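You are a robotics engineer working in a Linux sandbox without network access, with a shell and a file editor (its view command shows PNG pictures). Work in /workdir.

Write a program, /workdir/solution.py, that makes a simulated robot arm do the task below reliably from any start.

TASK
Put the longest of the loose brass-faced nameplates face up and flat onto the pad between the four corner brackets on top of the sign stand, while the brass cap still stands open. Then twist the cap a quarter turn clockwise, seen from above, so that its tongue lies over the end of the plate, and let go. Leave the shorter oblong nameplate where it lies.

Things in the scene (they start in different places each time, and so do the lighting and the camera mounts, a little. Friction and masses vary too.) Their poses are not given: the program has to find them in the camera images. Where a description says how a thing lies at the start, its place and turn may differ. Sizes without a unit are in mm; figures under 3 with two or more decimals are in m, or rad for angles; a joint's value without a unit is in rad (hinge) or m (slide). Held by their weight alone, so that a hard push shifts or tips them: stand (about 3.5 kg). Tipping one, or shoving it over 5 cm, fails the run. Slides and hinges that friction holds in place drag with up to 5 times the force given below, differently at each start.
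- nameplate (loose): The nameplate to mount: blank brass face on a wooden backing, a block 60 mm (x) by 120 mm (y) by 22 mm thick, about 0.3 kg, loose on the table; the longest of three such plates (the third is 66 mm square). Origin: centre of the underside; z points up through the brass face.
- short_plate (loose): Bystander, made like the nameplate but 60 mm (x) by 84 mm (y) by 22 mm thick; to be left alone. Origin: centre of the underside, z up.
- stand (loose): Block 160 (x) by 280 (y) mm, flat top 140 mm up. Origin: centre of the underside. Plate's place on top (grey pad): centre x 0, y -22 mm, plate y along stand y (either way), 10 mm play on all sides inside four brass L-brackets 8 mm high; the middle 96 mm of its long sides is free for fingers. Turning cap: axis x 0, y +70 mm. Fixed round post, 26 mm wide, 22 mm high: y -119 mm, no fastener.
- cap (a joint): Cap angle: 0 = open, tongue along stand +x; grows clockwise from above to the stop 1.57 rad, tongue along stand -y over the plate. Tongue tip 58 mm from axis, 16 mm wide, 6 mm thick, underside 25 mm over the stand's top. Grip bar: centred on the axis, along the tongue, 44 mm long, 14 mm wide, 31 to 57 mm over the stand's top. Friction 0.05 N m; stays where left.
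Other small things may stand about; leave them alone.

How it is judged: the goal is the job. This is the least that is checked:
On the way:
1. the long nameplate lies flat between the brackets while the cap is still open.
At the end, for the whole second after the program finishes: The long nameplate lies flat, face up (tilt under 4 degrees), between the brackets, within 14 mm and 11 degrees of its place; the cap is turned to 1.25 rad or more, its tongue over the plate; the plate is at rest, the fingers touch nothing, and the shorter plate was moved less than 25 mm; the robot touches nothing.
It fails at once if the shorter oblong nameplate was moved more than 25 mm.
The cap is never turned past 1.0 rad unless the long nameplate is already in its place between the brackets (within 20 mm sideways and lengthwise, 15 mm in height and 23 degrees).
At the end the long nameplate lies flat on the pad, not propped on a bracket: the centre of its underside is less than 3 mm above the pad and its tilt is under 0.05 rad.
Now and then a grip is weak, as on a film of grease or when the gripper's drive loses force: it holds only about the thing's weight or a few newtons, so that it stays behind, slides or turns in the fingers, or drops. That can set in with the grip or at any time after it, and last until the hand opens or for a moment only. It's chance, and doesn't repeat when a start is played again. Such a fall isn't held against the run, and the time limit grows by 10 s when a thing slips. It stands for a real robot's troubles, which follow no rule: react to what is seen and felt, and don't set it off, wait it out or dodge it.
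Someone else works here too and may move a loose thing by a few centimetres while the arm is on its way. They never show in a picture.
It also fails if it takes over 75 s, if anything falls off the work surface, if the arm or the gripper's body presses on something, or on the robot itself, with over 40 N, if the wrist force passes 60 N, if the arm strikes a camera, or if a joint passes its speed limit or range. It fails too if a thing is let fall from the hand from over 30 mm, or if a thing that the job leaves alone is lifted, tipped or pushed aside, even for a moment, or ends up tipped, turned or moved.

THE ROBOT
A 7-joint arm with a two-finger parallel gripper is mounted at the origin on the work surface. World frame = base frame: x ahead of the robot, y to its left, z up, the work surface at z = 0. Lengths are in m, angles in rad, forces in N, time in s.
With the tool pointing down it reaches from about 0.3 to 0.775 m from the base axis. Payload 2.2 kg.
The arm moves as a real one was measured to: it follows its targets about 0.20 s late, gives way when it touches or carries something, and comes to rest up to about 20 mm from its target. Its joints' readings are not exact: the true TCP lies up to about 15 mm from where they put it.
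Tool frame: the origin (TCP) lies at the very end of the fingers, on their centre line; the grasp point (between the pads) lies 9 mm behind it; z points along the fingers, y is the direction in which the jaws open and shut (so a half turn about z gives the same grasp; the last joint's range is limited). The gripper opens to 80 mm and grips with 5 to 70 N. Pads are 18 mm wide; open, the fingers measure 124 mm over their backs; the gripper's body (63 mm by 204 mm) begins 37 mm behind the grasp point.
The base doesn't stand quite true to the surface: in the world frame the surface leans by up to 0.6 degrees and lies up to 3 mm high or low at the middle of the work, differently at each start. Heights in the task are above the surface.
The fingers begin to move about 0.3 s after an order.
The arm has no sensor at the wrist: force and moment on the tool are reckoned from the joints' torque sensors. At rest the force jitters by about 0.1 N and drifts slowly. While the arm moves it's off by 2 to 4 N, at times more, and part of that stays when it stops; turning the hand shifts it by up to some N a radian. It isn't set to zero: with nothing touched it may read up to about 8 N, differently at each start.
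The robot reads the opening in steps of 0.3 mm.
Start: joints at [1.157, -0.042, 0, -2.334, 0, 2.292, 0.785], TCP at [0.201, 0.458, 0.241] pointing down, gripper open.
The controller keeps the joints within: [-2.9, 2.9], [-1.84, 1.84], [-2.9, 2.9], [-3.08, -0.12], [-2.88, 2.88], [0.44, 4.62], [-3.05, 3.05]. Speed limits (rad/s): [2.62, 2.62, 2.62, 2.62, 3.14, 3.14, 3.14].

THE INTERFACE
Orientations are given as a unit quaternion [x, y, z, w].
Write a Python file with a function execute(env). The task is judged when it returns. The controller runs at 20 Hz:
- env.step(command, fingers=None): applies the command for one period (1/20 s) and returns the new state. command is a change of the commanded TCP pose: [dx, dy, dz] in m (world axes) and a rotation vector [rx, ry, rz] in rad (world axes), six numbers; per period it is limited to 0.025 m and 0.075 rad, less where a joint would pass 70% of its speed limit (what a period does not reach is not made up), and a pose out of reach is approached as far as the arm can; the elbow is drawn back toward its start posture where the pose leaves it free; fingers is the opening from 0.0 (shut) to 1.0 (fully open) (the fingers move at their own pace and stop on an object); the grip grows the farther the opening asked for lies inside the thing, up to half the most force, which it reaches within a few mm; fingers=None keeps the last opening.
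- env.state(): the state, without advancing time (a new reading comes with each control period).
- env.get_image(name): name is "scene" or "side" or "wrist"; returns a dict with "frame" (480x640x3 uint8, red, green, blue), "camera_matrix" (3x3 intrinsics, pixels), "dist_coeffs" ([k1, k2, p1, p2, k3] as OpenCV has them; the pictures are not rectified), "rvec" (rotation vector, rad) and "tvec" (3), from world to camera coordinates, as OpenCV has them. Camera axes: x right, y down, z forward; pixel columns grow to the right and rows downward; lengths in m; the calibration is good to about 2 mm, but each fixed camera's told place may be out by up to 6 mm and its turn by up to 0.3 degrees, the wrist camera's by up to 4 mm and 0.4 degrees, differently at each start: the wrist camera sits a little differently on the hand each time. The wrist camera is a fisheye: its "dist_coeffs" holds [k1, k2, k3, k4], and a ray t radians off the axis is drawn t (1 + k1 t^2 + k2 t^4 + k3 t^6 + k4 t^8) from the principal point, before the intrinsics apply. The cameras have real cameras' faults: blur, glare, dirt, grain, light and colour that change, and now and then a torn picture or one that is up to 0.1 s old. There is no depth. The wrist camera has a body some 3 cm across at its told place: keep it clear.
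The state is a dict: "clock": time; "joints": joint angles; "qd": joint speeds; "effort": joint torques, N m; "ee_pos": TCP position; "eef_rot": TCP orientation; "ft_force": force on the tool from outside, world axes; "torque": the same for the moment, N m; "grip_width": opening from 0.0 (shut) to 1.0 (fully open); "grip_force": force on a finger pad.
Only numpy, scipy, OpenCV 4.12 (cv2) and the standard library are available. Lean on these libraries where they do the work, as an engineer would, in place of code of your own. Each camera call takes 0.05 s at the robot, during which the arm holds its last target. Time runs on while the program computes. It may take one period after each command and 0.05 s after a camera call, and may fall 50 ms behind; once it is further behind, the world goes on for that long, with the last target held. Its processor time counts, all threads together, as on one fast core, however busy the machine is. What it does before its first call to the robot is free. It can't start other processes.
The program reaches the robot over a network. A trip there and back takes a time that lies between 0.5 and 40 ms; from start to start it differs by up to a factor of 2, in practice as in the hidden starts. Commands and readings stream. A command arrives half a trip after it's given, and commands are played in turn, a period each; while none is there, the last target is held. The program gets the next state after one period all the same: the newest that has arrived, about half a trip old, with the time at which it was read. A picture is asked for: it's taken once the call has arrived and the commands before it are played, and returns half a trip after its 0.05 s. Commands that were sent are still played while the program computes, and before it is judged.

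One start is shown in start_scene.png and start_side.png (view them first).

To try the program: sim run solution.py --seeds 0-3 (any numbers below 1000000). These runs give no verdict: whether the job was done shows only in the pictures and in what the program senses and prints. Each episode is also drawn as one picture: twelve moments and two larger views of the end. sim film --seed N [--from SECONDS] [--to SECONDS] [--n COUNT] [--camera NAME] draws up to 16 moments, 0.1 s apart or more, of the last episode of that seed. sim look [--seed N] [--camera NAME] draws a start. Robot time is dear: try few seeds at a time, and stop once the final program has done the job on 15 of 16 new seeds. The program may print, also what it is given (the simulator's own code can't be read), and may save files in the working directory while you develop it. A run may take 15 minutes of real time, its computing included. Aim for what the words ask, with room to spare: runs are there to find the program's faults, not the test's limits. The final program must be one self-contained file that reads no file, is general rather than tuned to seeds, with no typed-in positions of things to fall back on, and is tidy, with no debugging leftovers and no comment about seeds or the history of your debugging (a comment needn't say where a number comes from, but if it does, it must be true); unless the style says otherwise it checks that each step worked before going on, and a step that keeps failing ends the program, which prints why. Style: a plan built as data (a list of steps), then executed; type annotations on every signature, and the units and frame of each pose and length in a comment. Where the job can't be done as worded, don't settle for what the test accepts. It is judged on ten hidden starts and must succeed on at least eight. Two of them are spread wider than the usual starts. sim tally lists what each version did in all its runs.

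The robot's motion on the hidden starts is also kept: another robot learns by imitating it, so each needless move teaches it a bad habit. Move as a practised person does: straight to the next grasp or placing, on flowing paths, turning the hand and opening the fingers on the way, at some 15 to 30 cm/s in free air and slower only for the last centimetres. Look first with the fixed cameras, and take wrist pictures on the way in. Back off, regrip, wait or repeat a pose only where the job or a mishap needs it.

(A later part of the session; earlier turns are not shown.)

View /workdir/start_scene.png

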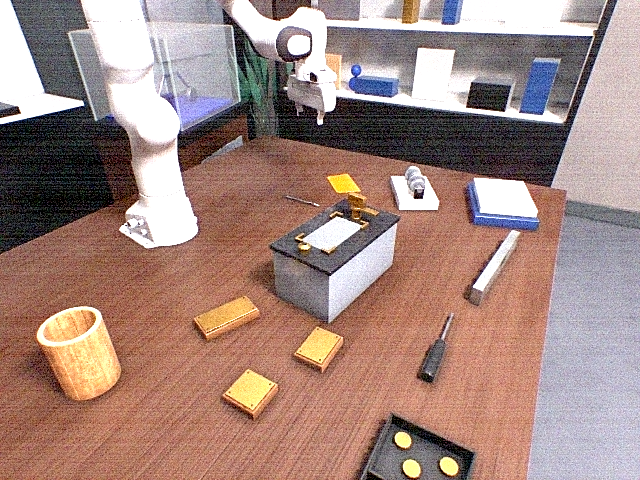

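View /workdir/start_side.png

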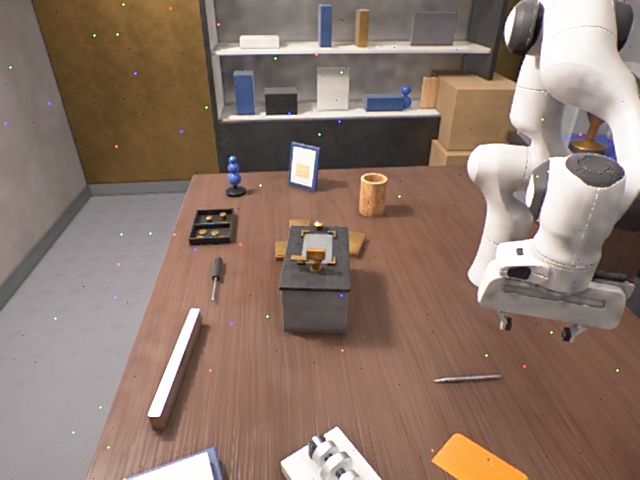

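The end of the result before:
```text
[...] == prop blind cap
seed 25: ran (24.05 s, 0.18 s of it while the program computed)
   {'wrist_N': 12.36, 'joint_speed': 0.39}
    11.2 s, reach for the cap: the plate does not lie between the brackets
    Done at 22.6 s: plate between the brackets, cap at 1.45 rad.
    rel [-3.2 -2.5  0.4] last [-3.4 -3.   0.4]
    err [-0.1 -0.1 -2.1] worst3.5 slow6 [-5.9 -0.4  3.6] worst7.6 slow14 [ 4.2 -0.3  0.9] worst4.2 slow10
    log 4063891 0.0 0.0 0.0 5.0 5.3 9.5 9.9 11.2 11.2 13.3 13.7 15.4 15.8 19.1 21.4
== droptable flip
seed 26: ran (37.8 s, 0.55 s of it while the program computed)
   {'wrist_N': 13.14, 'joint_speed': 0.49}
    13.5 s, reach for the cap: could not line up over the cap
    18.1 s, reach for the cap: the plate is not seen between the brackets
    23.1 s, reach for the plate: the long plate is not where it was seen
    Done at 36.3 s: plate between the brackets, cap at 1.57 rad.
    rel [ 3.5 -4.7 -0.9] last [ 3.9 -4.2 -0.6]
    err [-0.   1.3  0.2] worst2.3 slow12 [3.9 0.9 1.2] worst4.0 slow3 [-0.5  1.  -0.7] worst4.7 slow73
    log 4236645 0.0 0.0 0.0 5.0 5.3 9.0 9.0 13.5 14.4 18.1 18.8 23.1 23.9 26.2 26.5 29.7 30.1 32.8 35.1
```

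```bash
cd /workdir && python3 dev/show.py 4236645 0 27 10000 | cut -c1-150; cp pics/t.png pics/t23.png;  python3 dev/show.py 4499408 0 15 10000 | grep -v "q=0.[0-4]"| cut -c1-150
```

View /workdir/pics/t23.png

View /workdir/pics/t.png

```text
0.00 find the stand
0.00    stand q=0.89[528.9  95.1 140.0   0.1  -1.2   6.5]
0.00    stand q=0.89[528.0 109.2 139.9   0.4  -1.3   8.3]
0.00 find the plate
0.00    plate q=0.97[ 473.7 -330.5   -0.0   -0.0   -0.0  159.6]
0.00    rival q=0.43[ 473.6 -330.8   -0.0   -0.0   -0.1  159.5]
0.00    rival q=0.46[ 473.7 -330.1   -0.0   -0.0   -0.0  159.8]
0.00    plate q=0.97[ 473.8 -319.0   -0.0   -0.1   -0.0  159.0]
0.00    rival q=0.43[ 473.6 -317.7   -0.0   -0.1   -0.1  157.8]
0.00    rival q=0.43[ 474.4 -318.2   -0.0   -0.1   -0.1  157.9]
0.00    plate q=0.48[281.1 488.4   0.0   0.0   0.0  26.8]
0.00    plate q=0.39[ 469.8 -177.3   -0.0   -0.0   -0.0   -5.1]
0.00    plate q=0.50[282.5 492.6   0.0   0.0   0.0  19.1]
0.00    plate q=0.24[266.4 506.5  -0.0  -0.1   0.0 -16.5]
0.00 reach for the plate
0.50 reach for th [200.0 455.4 236.9  -0.5   0.2  66.3] v=0.00 e[0.0 0.0 0.0 0.0] b[0.0 0.0 0.0] F[ 2.0 -1.9 -1.3] Mz=0.37 w=80.1 g=0
1.75    stand q=0.74[ 529.1   99.5  148.1   -0.2   -0.2 -173.7]
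3.33    plate q=0.45[ 483.9 -334.5    1.3    0.0    0.0  158.5]
3.33    plate q=0.44[ 481.6 -276.3   -9.9    0.5   -0.3 -168.8]
3.72    plate q=0.82[ 477.9 -344.1    1.4    0.0    0.1  158.5]
4.11    plate q=0.97[ 473.7 -348.4    1.5   -1.6    0.7  158.1]
4.11    rival q=0.51[ 473.6 -348.4    1.9   -1.7    0.9  158.2]
4.11    rival q=0.49[ 473.6 -349.8    0.7   -1.1    0.0  158.1]
4.49    plate q=0.82[ 473.8 -346.0    2.0   -0.9    0.3  158.8]
4.97 grip the plate
5.28 set the plate down
7.33    plate q=0.50[503.1 -30.6 219.8  10.4  -0.5 175.3]
7.33    plate q=0.46[503.6 -23.8 221.0  11.8  -0.9 174.6]
7.33    plate q=0.51[503.2 -27.7 220.0  13.7  -0.6 175.0]
7.33    plate q=0.35[504.9  -2.6 219.4   0.7   0.1 176.3]
7.33    plate q=0.50[502.7 -36.1 218.0  13.0  -0.6 175.4]
7.33    plate q=0.40[ 501.3  -27.3  194.8  -65.1    2.2 -179.4]
7.33    plate q=0.65[502.6 -37.9 215.1  23.6  -0.7 176.0]
7.33    stand q=0.31[ 534.1  106.9  140.8   -0.8   -0.4 -173.9]
7.33    stand q=0.70[ 541.1   50.5  140.5    0.1   -0.2 -173.0]
7.71    plate q=0.32[ 507.3   45.7  233.8  -15.1   -1.8 -172.6]
7.71    plate q=0.33[ 506.5   46.7  234.7  -16.2   -1.3 -173.5]
7.71    plate q=0.32[ 505.8   54.2  227.6    4.9   -0.2 -176.7]
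7.71    plate q=0.59[508.4  70.8 218.5 -30.9  -0.5 177.3]
7.71    plate q=0.47[ 506.5   10.7  232.3   -5.2   -0.6 -179.6]
7.71    plate q=0.32[ 507.1   47.8  233.0  -25.4   -1.6 -177.7]
7.71    plate q=0.39[503.1  53.4 220.5  43.8   4.1 174.3]
7.71    stand q=0.79[ 542.0   49.9  139.6    2.2    0.4 -172.2]
8.10    plate q=0.49[ 527.7   75.4  176.9  -20.7   -1.4 -175.9]
8.10    plate q=0.54[ 526.1   75.8  180.5  -12.0   -0.5 -172.3]
8.10    plate q=0.28[ 528.1   75.0  186.0    6.2    1.6 -179.0]
8.10    plate q=0.65[ 525.9   83.6  183.9   -1.5    0.5 -173.5]
8.10    plate q=0.31[ 530.9   39.8  191.3  -24.1   -2.0 -173.2]
8.10    plate q=0.33[ 529.0   60.4  181.7  -26.8   -2.0 -177.2]
8.10    plate q=0.50[ 530.9   41.6  178.3   15.9    2.0 -174.1]
8.10    stand q=0.82[ 539.9   49.5  139.9    1.2    0.3 -173.8]
8.48    plate q=0.55[ 531.8   79.9  152.4   -1.2    1.2 -173.7]
8.48    plate q=0.49[ 531.8   79.8  152.4   -1.6    1.2 -173.6]
8.48    plate q=0.35[ 533.5   64.8  152.6   -1.3    1.2 -173.7]
8.48    plate q=0.54[ 529.0   92.3  159.6   15.0    2.8 -173.3]
8.48    plate q=0.34[ 536.0   43.0  153.4   -2.0    1.1 -173.5]
8.48    plate q=0.35[ 533.5   64.5  152.9   -1.8    1.1 -173.7]
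8.48    plate q=0.14[527.6  76.6 168.9  29.7   3.7 172.0]
8.48    stand q=0.65[ 536.4   50.2  148.5   -9.0   -4.3 -174.4]
8.48    stand q=0.74[ 535.0   60.4  136.5    3.6   -0.7 -175.9]
9.02 release the plate
9.02 reach for the cap
9.87    stand q=0.66[ 540.9   49.5  142.9   -1.8   -0.6 -173.0]
9.87    stand q=0.43[ 540.7   49.7  140.3    0.5   -0.6 -173.2]
9.87    cap None
9.87    plate q=0.23[ 536.9   79.4  141.9   -1.8   -0.6 -173.7]
10.25    stand q=0.70[ 542.5   49.5  142.3   -0.4    0.3 -173.1]
10.25    stand q=0.67[ 544.9   28.7  142.9   -0.5    0.6 -173.2]
10.25    cap None
10.25    plate q=0.38[ 537.6   74.2  142.2   -0.4    0.3 -173.2]
10.64    stand q=0.57[ 543.4   50.4  142.3   -1.1   -0.2 -173.4]
10.64    stand q=0.50[ 544.4   40.6  142.6   -1.0    0.1 -173.4]
11.03    stand q=0.43[ 543.8   51.9  142.6   -1.5   -0.2 -173.5]
11.03    stand q=0.43[ 543.8   51.9  142.6   -1.5   -0.2 -173.5]
11.41    stand q=0.49[ 543.8   53.5  142.4   -0.4   -0.3 -173.7]
11.41    stand q=0.49[ 543.8   53.5  142.4   -0.4   -0.3 -173.7]
11.80    stand q=0.54[ 543.8   53.5  142.3   -0.2   -0.2 -173.7]
11.80    stand q=0.53[ 543.8   53.7  142.3   -0.0   -0.4 -173.7]
12.18    stand q=0.45[ 543.9   53.6  142.0   -0.5   -0.1 -173.7]
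12.18    stand q=0.45[ 543.9   53.6  142.0   -0.5   -0.1 -173.7]
12.57    stand q=0.45[ 543.8   53.8  142.1    0.2   -0.4 -173.7]
12.57    stand q=0.45[ 543.8   53.9  141.9    0.2   -0.5 -173.7]
12.95    stand q=0.45[ 543.8   53.6  142.1   -0.2   -0.2 -173.7]
12.95    stand q=0.45[ 543.8   54.3  141.4    0.2   -0.6 -173.7]
13.34    stand q=0.44[ 543.9   53.3  142.0   -0.4   -0.1 -173.7]
13.34    stand q=0.43[ 543.9   53.9  141.6   -0.4   -0.1 -173.7]
13.53 find the stand
14.38    stand q=0.80[540.5  95.3 140.8  -3.2   0.8   5.9]
14.38    stand q=0.21[ 540.6  338.7  137.2    1.9    0.9 -116.7]
14.38    stand q=0.32[ 545.1   52.4  141.5   -1.7   -0.1 -173.9]
14.38    stand q=0.42[ 509.9  321.2  139.1    0.0    2.3 -170.1]
14.38    stand q=0.73[ 732.1  525.2   78.0   -0.8    1.6 -164.4]
14.38 reach for the cap
14.82    stand q=0.85[540.5  95.6 141.6  -1.2  -0.4   6.2]
14.82    cap 0.060521312776254436
14.82    plate q=0.23[543.3  68.4 142.2  -1.2  -0.4   7.4]
15.21    stand q=0.89[539.8  96.9 141.2  -1.4  -1.2   6.3]
15.21    cap 0.0607647264075872
15.21    plate q=0.18[542.0  75.9 141.7  -1.4  -1.2   6.3]
15.60    stand q=0.90[539.5  97.1 141.8  -0.3  -1.8   5.7]
15.60    cap 0.053152182524422956
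15.60    plate q=0.13[538.4  84.1 141.9  -0.3  -1.8   9.2]
15.98    stand q=0.82[537.7  97.2 142.4  -0.2  -0.6   6.6]
15.98    cap 0.06080548954740689
15.98    plate q=0.39[536.0  84.8 142.4  -0.3  -0.7   6.6]
16.37    stand q=0.83[538.7  97.4 141.2  -0.8  -0.7   5.9]
16.37    cap 0.0558072025326756
16.37    plate q=0.33[537.5  83.8 141.4  -0.8  -0.7   4.9]
16.75    stand q=0.86[538.7  97.3 141.5  -0.6  -0.7   5.9]
16.75    cap 0.05511916738122395
16.75    plate q=0.38[536.7  84.5 141.7  -0.6  -0.7   6.4]
17.14    stand q=0.87[538.8  97.5 141.4  -0.7  -0.7   5.9]
17.14    cap 0.05532260751227457
17.14    plate q=0.36[537.6  84.4 141.5  -0.8  -0.7   5.0]
17.52    stand q=0.84[537.9  97.4 142.0  -0.4  -0.8   6.6]
17.52    cap 0.061319312567417246
17.52    plate q=0.37[535.2  85.7 142.0  -0.4  -0.8   9.4]
17.91    stand q=0.87[537.7  97.5 142.1  -0.4  -0.7   6.7]
17.91    cap 0.0606347637295551
17.91    plate q=0.36[536.7  84.5 142.2  -0.4  -0.7   7.0]
18.05 find the plate
18.75    stand q=0.87[537.8  97.4 142.6  -0.4  -0.5   6.7]
18.75    plate q=0.40[524.0  91.6 160.8  12.0  -6.1  13.3]
18.75    plate q=0.52[541.4 157.0 140.5   3.5   1.6  93.9]
18.75    plate q=0.21[364.5 148.4 139.6  -7.4  -5.1 102.4]
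18.75    plate q=0.40[568.8 152.0 148.8  -2.0   6.6  86.9]
18.75    plate q=0.36[568.8 189.8 145.5  -5.7   9.3  86.4]
18.75    plate q=0.79[ 483.8 -121.8   14.6   -3.2   -2.5   -6.2]
18.75    rival q=0.72[ 484.1 -117.8   14.0  -10.0   -1.5   -6.7]
18.75    rival q=0.39[ 483.8 -121.8   14.6   -3.2   -2.5   -6.6]
18.75    plate q=0.40[ 485.3 -104.2    1.7    0.1   -0.0   -5.8]
18.75    plate q=0.26[307.5 137.0 -24.7  -6.7   2.8 104.8]
18.75    plate q=0.35[339.4 136.1 -14.8  -0.8   2.5  88.8]
18.75    plate q=0.66[ 489.2 -109.6   27.8    0.4   -1.0  165.8]
18.75    rival q=0.39[ 483.5 -109.0   27.6    0.3   -1.0  173.7]
18.75    rival q=0.60[ 483.9 -113.2   23.1   -0.7   -1.8  173.4]
18.75 reach for the plate
19.98    plate q=0.69[ 484.5 -120.0   17.5   -5.1   -2.3   -6.0]
19.98    plate q=0.55[ 479.7 -161.1   17.2   -3.8   -0.7   -6.8]
21.52    plate q=0.81[ 477.0 -122.6   16.4   -4.0   -1.3   -6.7]
21.91    plate q=0.70[ 475.1 -125.0   12.0   -7.0   -1.7   -7.7]
21.91    plate q=0.93[ 466.7 -178.7   11.9   -3.1    9.5   -1.0]
22.29    plate q=0.62[ 471.7 -168.6   20.0   -7.4  -10.7   -0.3]
22.29    plate q=0.62[ 471.5 -169.0   19.5   -7.7  -10.4   -0.4]
22.68    plate q=0.42[ 471.9 -180.2    8.6    3.9   -7.5   -0.1]
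22.68    plate q=0.42[ 471.9 -180.2    8.6    3.9   -7.5   -0.1]
23.07    plate q=0.58[ 473.0 -179.2    7.3    5.7   -8.6   -1.4]
23.07    plate q=0.58[ 473.0 -179.2    7.3    5.7   -8.6   -1.4]
23.07 find the plate
23.07    plate q=0.79[672.4 215.9 145.8  -1.7  -1.3  13.7]
23.07    plate q=0.79[652.4 176.1 152.0   1.6   7.1 120.8]
23.07    plate q=0.48[684.8 188.5 148.3   4.3  16.4  85.4]
23.07    plate q=0.79[656.7 203.2 153.0   2.5   1.0  29.8]
23.07    plate q=0.60[547.5  15.0 146.6  -3.0   1.6   7.2]
23.07    plate q=0.46[ 472.8 -179.4    5.4    3.3   -7.5   -1.6]
23.07    plate q=0.19[ 469.7 -158.1   -3.8    4.4   -0.8   -1.6]
23.07    plate q=0.48[ 468.6 -232.2    1.3    0.1   -5.5  174.5]
23.07    plate q=0.83[ 475.0 -113.1    5.6   -9.6    0.4  172.4]
23.07    plate q=0.26[ 473.3 -203.4    6.3   -2.3   -8.6   -3.3]
23.95    plate q=0.44[698.3 163.4 144.6  -0.3   0.5  77.3]
23.95    plate q=0.42[528.8   6.9 135.8  -0.1   1.9  97.0]
23.95    plate q=0.66[550.3  42.4 145.2   0.0   0.0   6.4]
23.95    plate q=0.52[552.7  18.8 145.3  -0.7   0.4   7.7]
23.95    plate q=0.26[528.8 -27.9 140.7  -8.4  -9.9 129.6]
23.95    plate q=0.59[ 470.5 -179.6   -2.9   14.6   -1.1   -2.9]
23.95    plate q=0.96[ 476.8 -113.6    4.7  -10.9    0.4  172.6]
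23.95    rival q=0.42[ 476.7 -112.8    3.3  -11.4    0.5  172.7]
23.95    rival q=0.63[ 475.6 -118.0    3.0  -17.6    1.6  173.8]
23.95 reach for the plate
24.39    plate q=0.97[ 477.8 -114.5    7.6  -11.5    1.0  172.4]
24.39    rival q=0.50[ 478.0 -117.5   10.9   -5.7   -0.9  170.5]
24.39    rival q=0.54[ 478.0 -113.7    7.5  -10.5    0.1  172.5]
24.77    plate q=0.90[ 478.5 -112.8    9.6  -11.6   -0.3  172.8]
25.16    plate q=0.75[ 478.2 -111.2   12.4  -11.3   -0.1  173.2]
25.16    plate q=0.75[ 478.2 -111.2   12.4  -11.3   -0.1  173.2]
25.55    plate q=0.75[ 478.1 -111.9   14.1  -12.8   -1.5  173.0]
25.55    plate q=0.46[ 470.7 -169.9   19.2   -0.5    1.2  175.3]
26.23 grip the plate
26.53 set the plate down
26.98    plate q=0.78[ 475.4 -110.4   15.2  -12.0    2.0   -6.7]
0.00 find the stand
0.00    stand q=0.56[556.8 261.3 140.0   0.3   1.1 -18.0]
0.00    stand q=0.77[546.0 222.6 140.0   0.3   0.6 -14.6]
0.00    stand q=0.70[546.8 225.8 140.0   0.4   1.2 -14.8]
0.00    stand q=0.66[526.4 150.3 140.0   0.0   0.0 166.4]
0.00    stand q=0.51[521.6 131.1 140.0   0.1  -0.0 166.3]
0.47 find the sta [200.0 455.4 236.9  -0.5   0.2  66.3] v=0.00 e[0.0 0.0 0.0 0.0] b[0.0 0.0 0.0] F[-3.5  1.8 -0.5] Mz=-0.62 w=80.1 g=0
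2.58    stand q=0.84[566.0 212.8 142.6   0.3  -1.1 -14.7]
2.58    stand q=0.66[554.8 170.2 142.1   0.4  -1.1 165.1]
2.58    stand q=0.74[577.9 255.1 141.6  -0.5  -0.9 -15.2]
2.58 find the plate
2.58    plate q=0.82[ 515.8 -483.9   -0.0   -0.0   -0.0  150.5]
2.58    rival q=0.54[ 515.9 -483.9   -0.0   -0.0   -0.0  150.6]
2.58    plate q=0.82[ 511.7 -489.1   -0.0    0.0   -0.0  152.5]
2.58    rival q=0.61[ 504.0 -505.7   -0.0   -0.0    0.0  153.7]
4.34    stand q=0.95[562.1 206.6 141.7  -1.6  -1.4 -14.9]
4.34    plate q=0.75[550.8 105.3 186.5  -6.6   4.4 -11.0]
4.34    plate q=0.73[693.7 366.0 150.3   3.5   8.1 117.8]
4.34    plate q=0.81[373.4 264.3 145.4  -2.7  14.0  53.3]
4.34    rival q=0.81[372.6 266.1 144.7  -2.5  14.5  53.1]
4.34    plate q=0.95[527.5 348.6 133.3  -6.8   3.1 134.2]
4.34    plate q=0.97[ 527.5 -488.8   24.8   -0.7   -2.3  149.0]
5.77    stand q=0.76[559.1 206.8 135.4   0.4  -0.3 -14.1]
5.77    plate q=0.75[524.3  63.0 169.7  -3.1  -1.4 -15.3]
5.77    plate q=0.79[654.0 288.9 140.7  -4.2   5.0  90.5]
5.77    plate q=0.97[629.9 157.5 175.2  -1.0  -5.1   9.3]
5.77    plate q=0.62[680.4 234.1 135.7  -0.5   1.9 137.9]
5.77    plate q=0.90[700.1 286.9 131.9  -2.4  12.6  49.3]
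5.77    plate q=0.52[ 640.6 -227.2  -11.3   -5.8   -6.1   11.0]
5.77    plate q=0.97[ 523.4 -504.9   13.2   -0.2    2.7  149.3]
5.77    rival q=0.52[ 522.8 -504.0   15.0    0.4    2.7  149.5]
5.77    rival q=0.52[ 524.0 -506.8   10.3    0.3    2.2  149.6]
8.19    stand q=0.98[563.7 211.8 146.6  -0.5   0.6 -14.5]
8.19    plate q=0.60[586.1 274.5 151.0  -6.4   8.9  79.0]
8.19    plate q=0.50[620.1 261.0 139.8 -39.2 -12.5  22.7]
8.19    plate q=0.59[555.0 389.1 168.7   4.6   7.1 120.3]
8.19    plate q=0.80[580.6 492.3   8.8  -7.2 -10.2 113.1]
8.19    plate q=0.77[597.6 561.9 -11.5  -3.5  14.1  34.3]
9.88    stand q=0.85[559.7 217.2 153.6   1.7  -1.6 -13.3]
9.88    plate q=0.90[518.0 235.5 167.8  -2.5  -6.6 164.1]
9.88    plate q=0.57[561.3 158.9 157.4   5.8  -1.0 165.8]
9.88    plate q=0.71[574.4 502.1  20.6   3.1  -3.7 119.0]
9.88    plate q=0.62[507.9 609.7 -26.8  -0.4   3.5  29.4]
9.88 find the plate
9.88    plate q=0.82[ 515.8 -483.9   -0.0   -0.0   -0.0  150.5]
9.88    rival q=0.54[ 515.9 -483.9   -0.0   -0.0   -0.0  150.6]
9.88    plate q=0.82[ 511.7 -489.1   -0.0    0.0   -0.0  152.5]
9.88    rival q=0.61[ 504.0 -505.7   -0.0   -0.0    0.0  153.7]
12.46    stand q=0.90[562.2 207.6 141.0  -1.1  -1.3 -15.0]
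12.46    plate q=0.74[550.7 105.7 185.8  -6.4   4.6 -10.9]
12.46    plate q=0.81[375.9 259.2 145.8  -4.7  13.1  53.3]
12.46    rival q=0.81[374.5 261.8 144.6  -4.3  13.5  54.0]
12.46    plate q=0.66[549.8  94.1 188.3  -1.1  -0.1 -10.8]
12.46    plate q=0.72[691.6 360.4 151.4   3.8   8.9 118.7]
12.46    plate q=0.97[ 528.5 -501.7   15.4   -2.8   -2.7  149.0]
12.46 reach for the plate
13.68    plate q=0.97[ 527.1 -503.6   12.0   -2.2    0.4  148.8]
14.07    plate q=0.82[ 525.1 -503.9   10.1   -3.6   -0.1  148.4]
14.44    plate q=0.97[ 523.6 -501.5    6.6   -3.9    0.6  149.0]
14.82    plate q=0.97[ 522.7 -498.3    6.0   -5.3    2.0  149.3]
```

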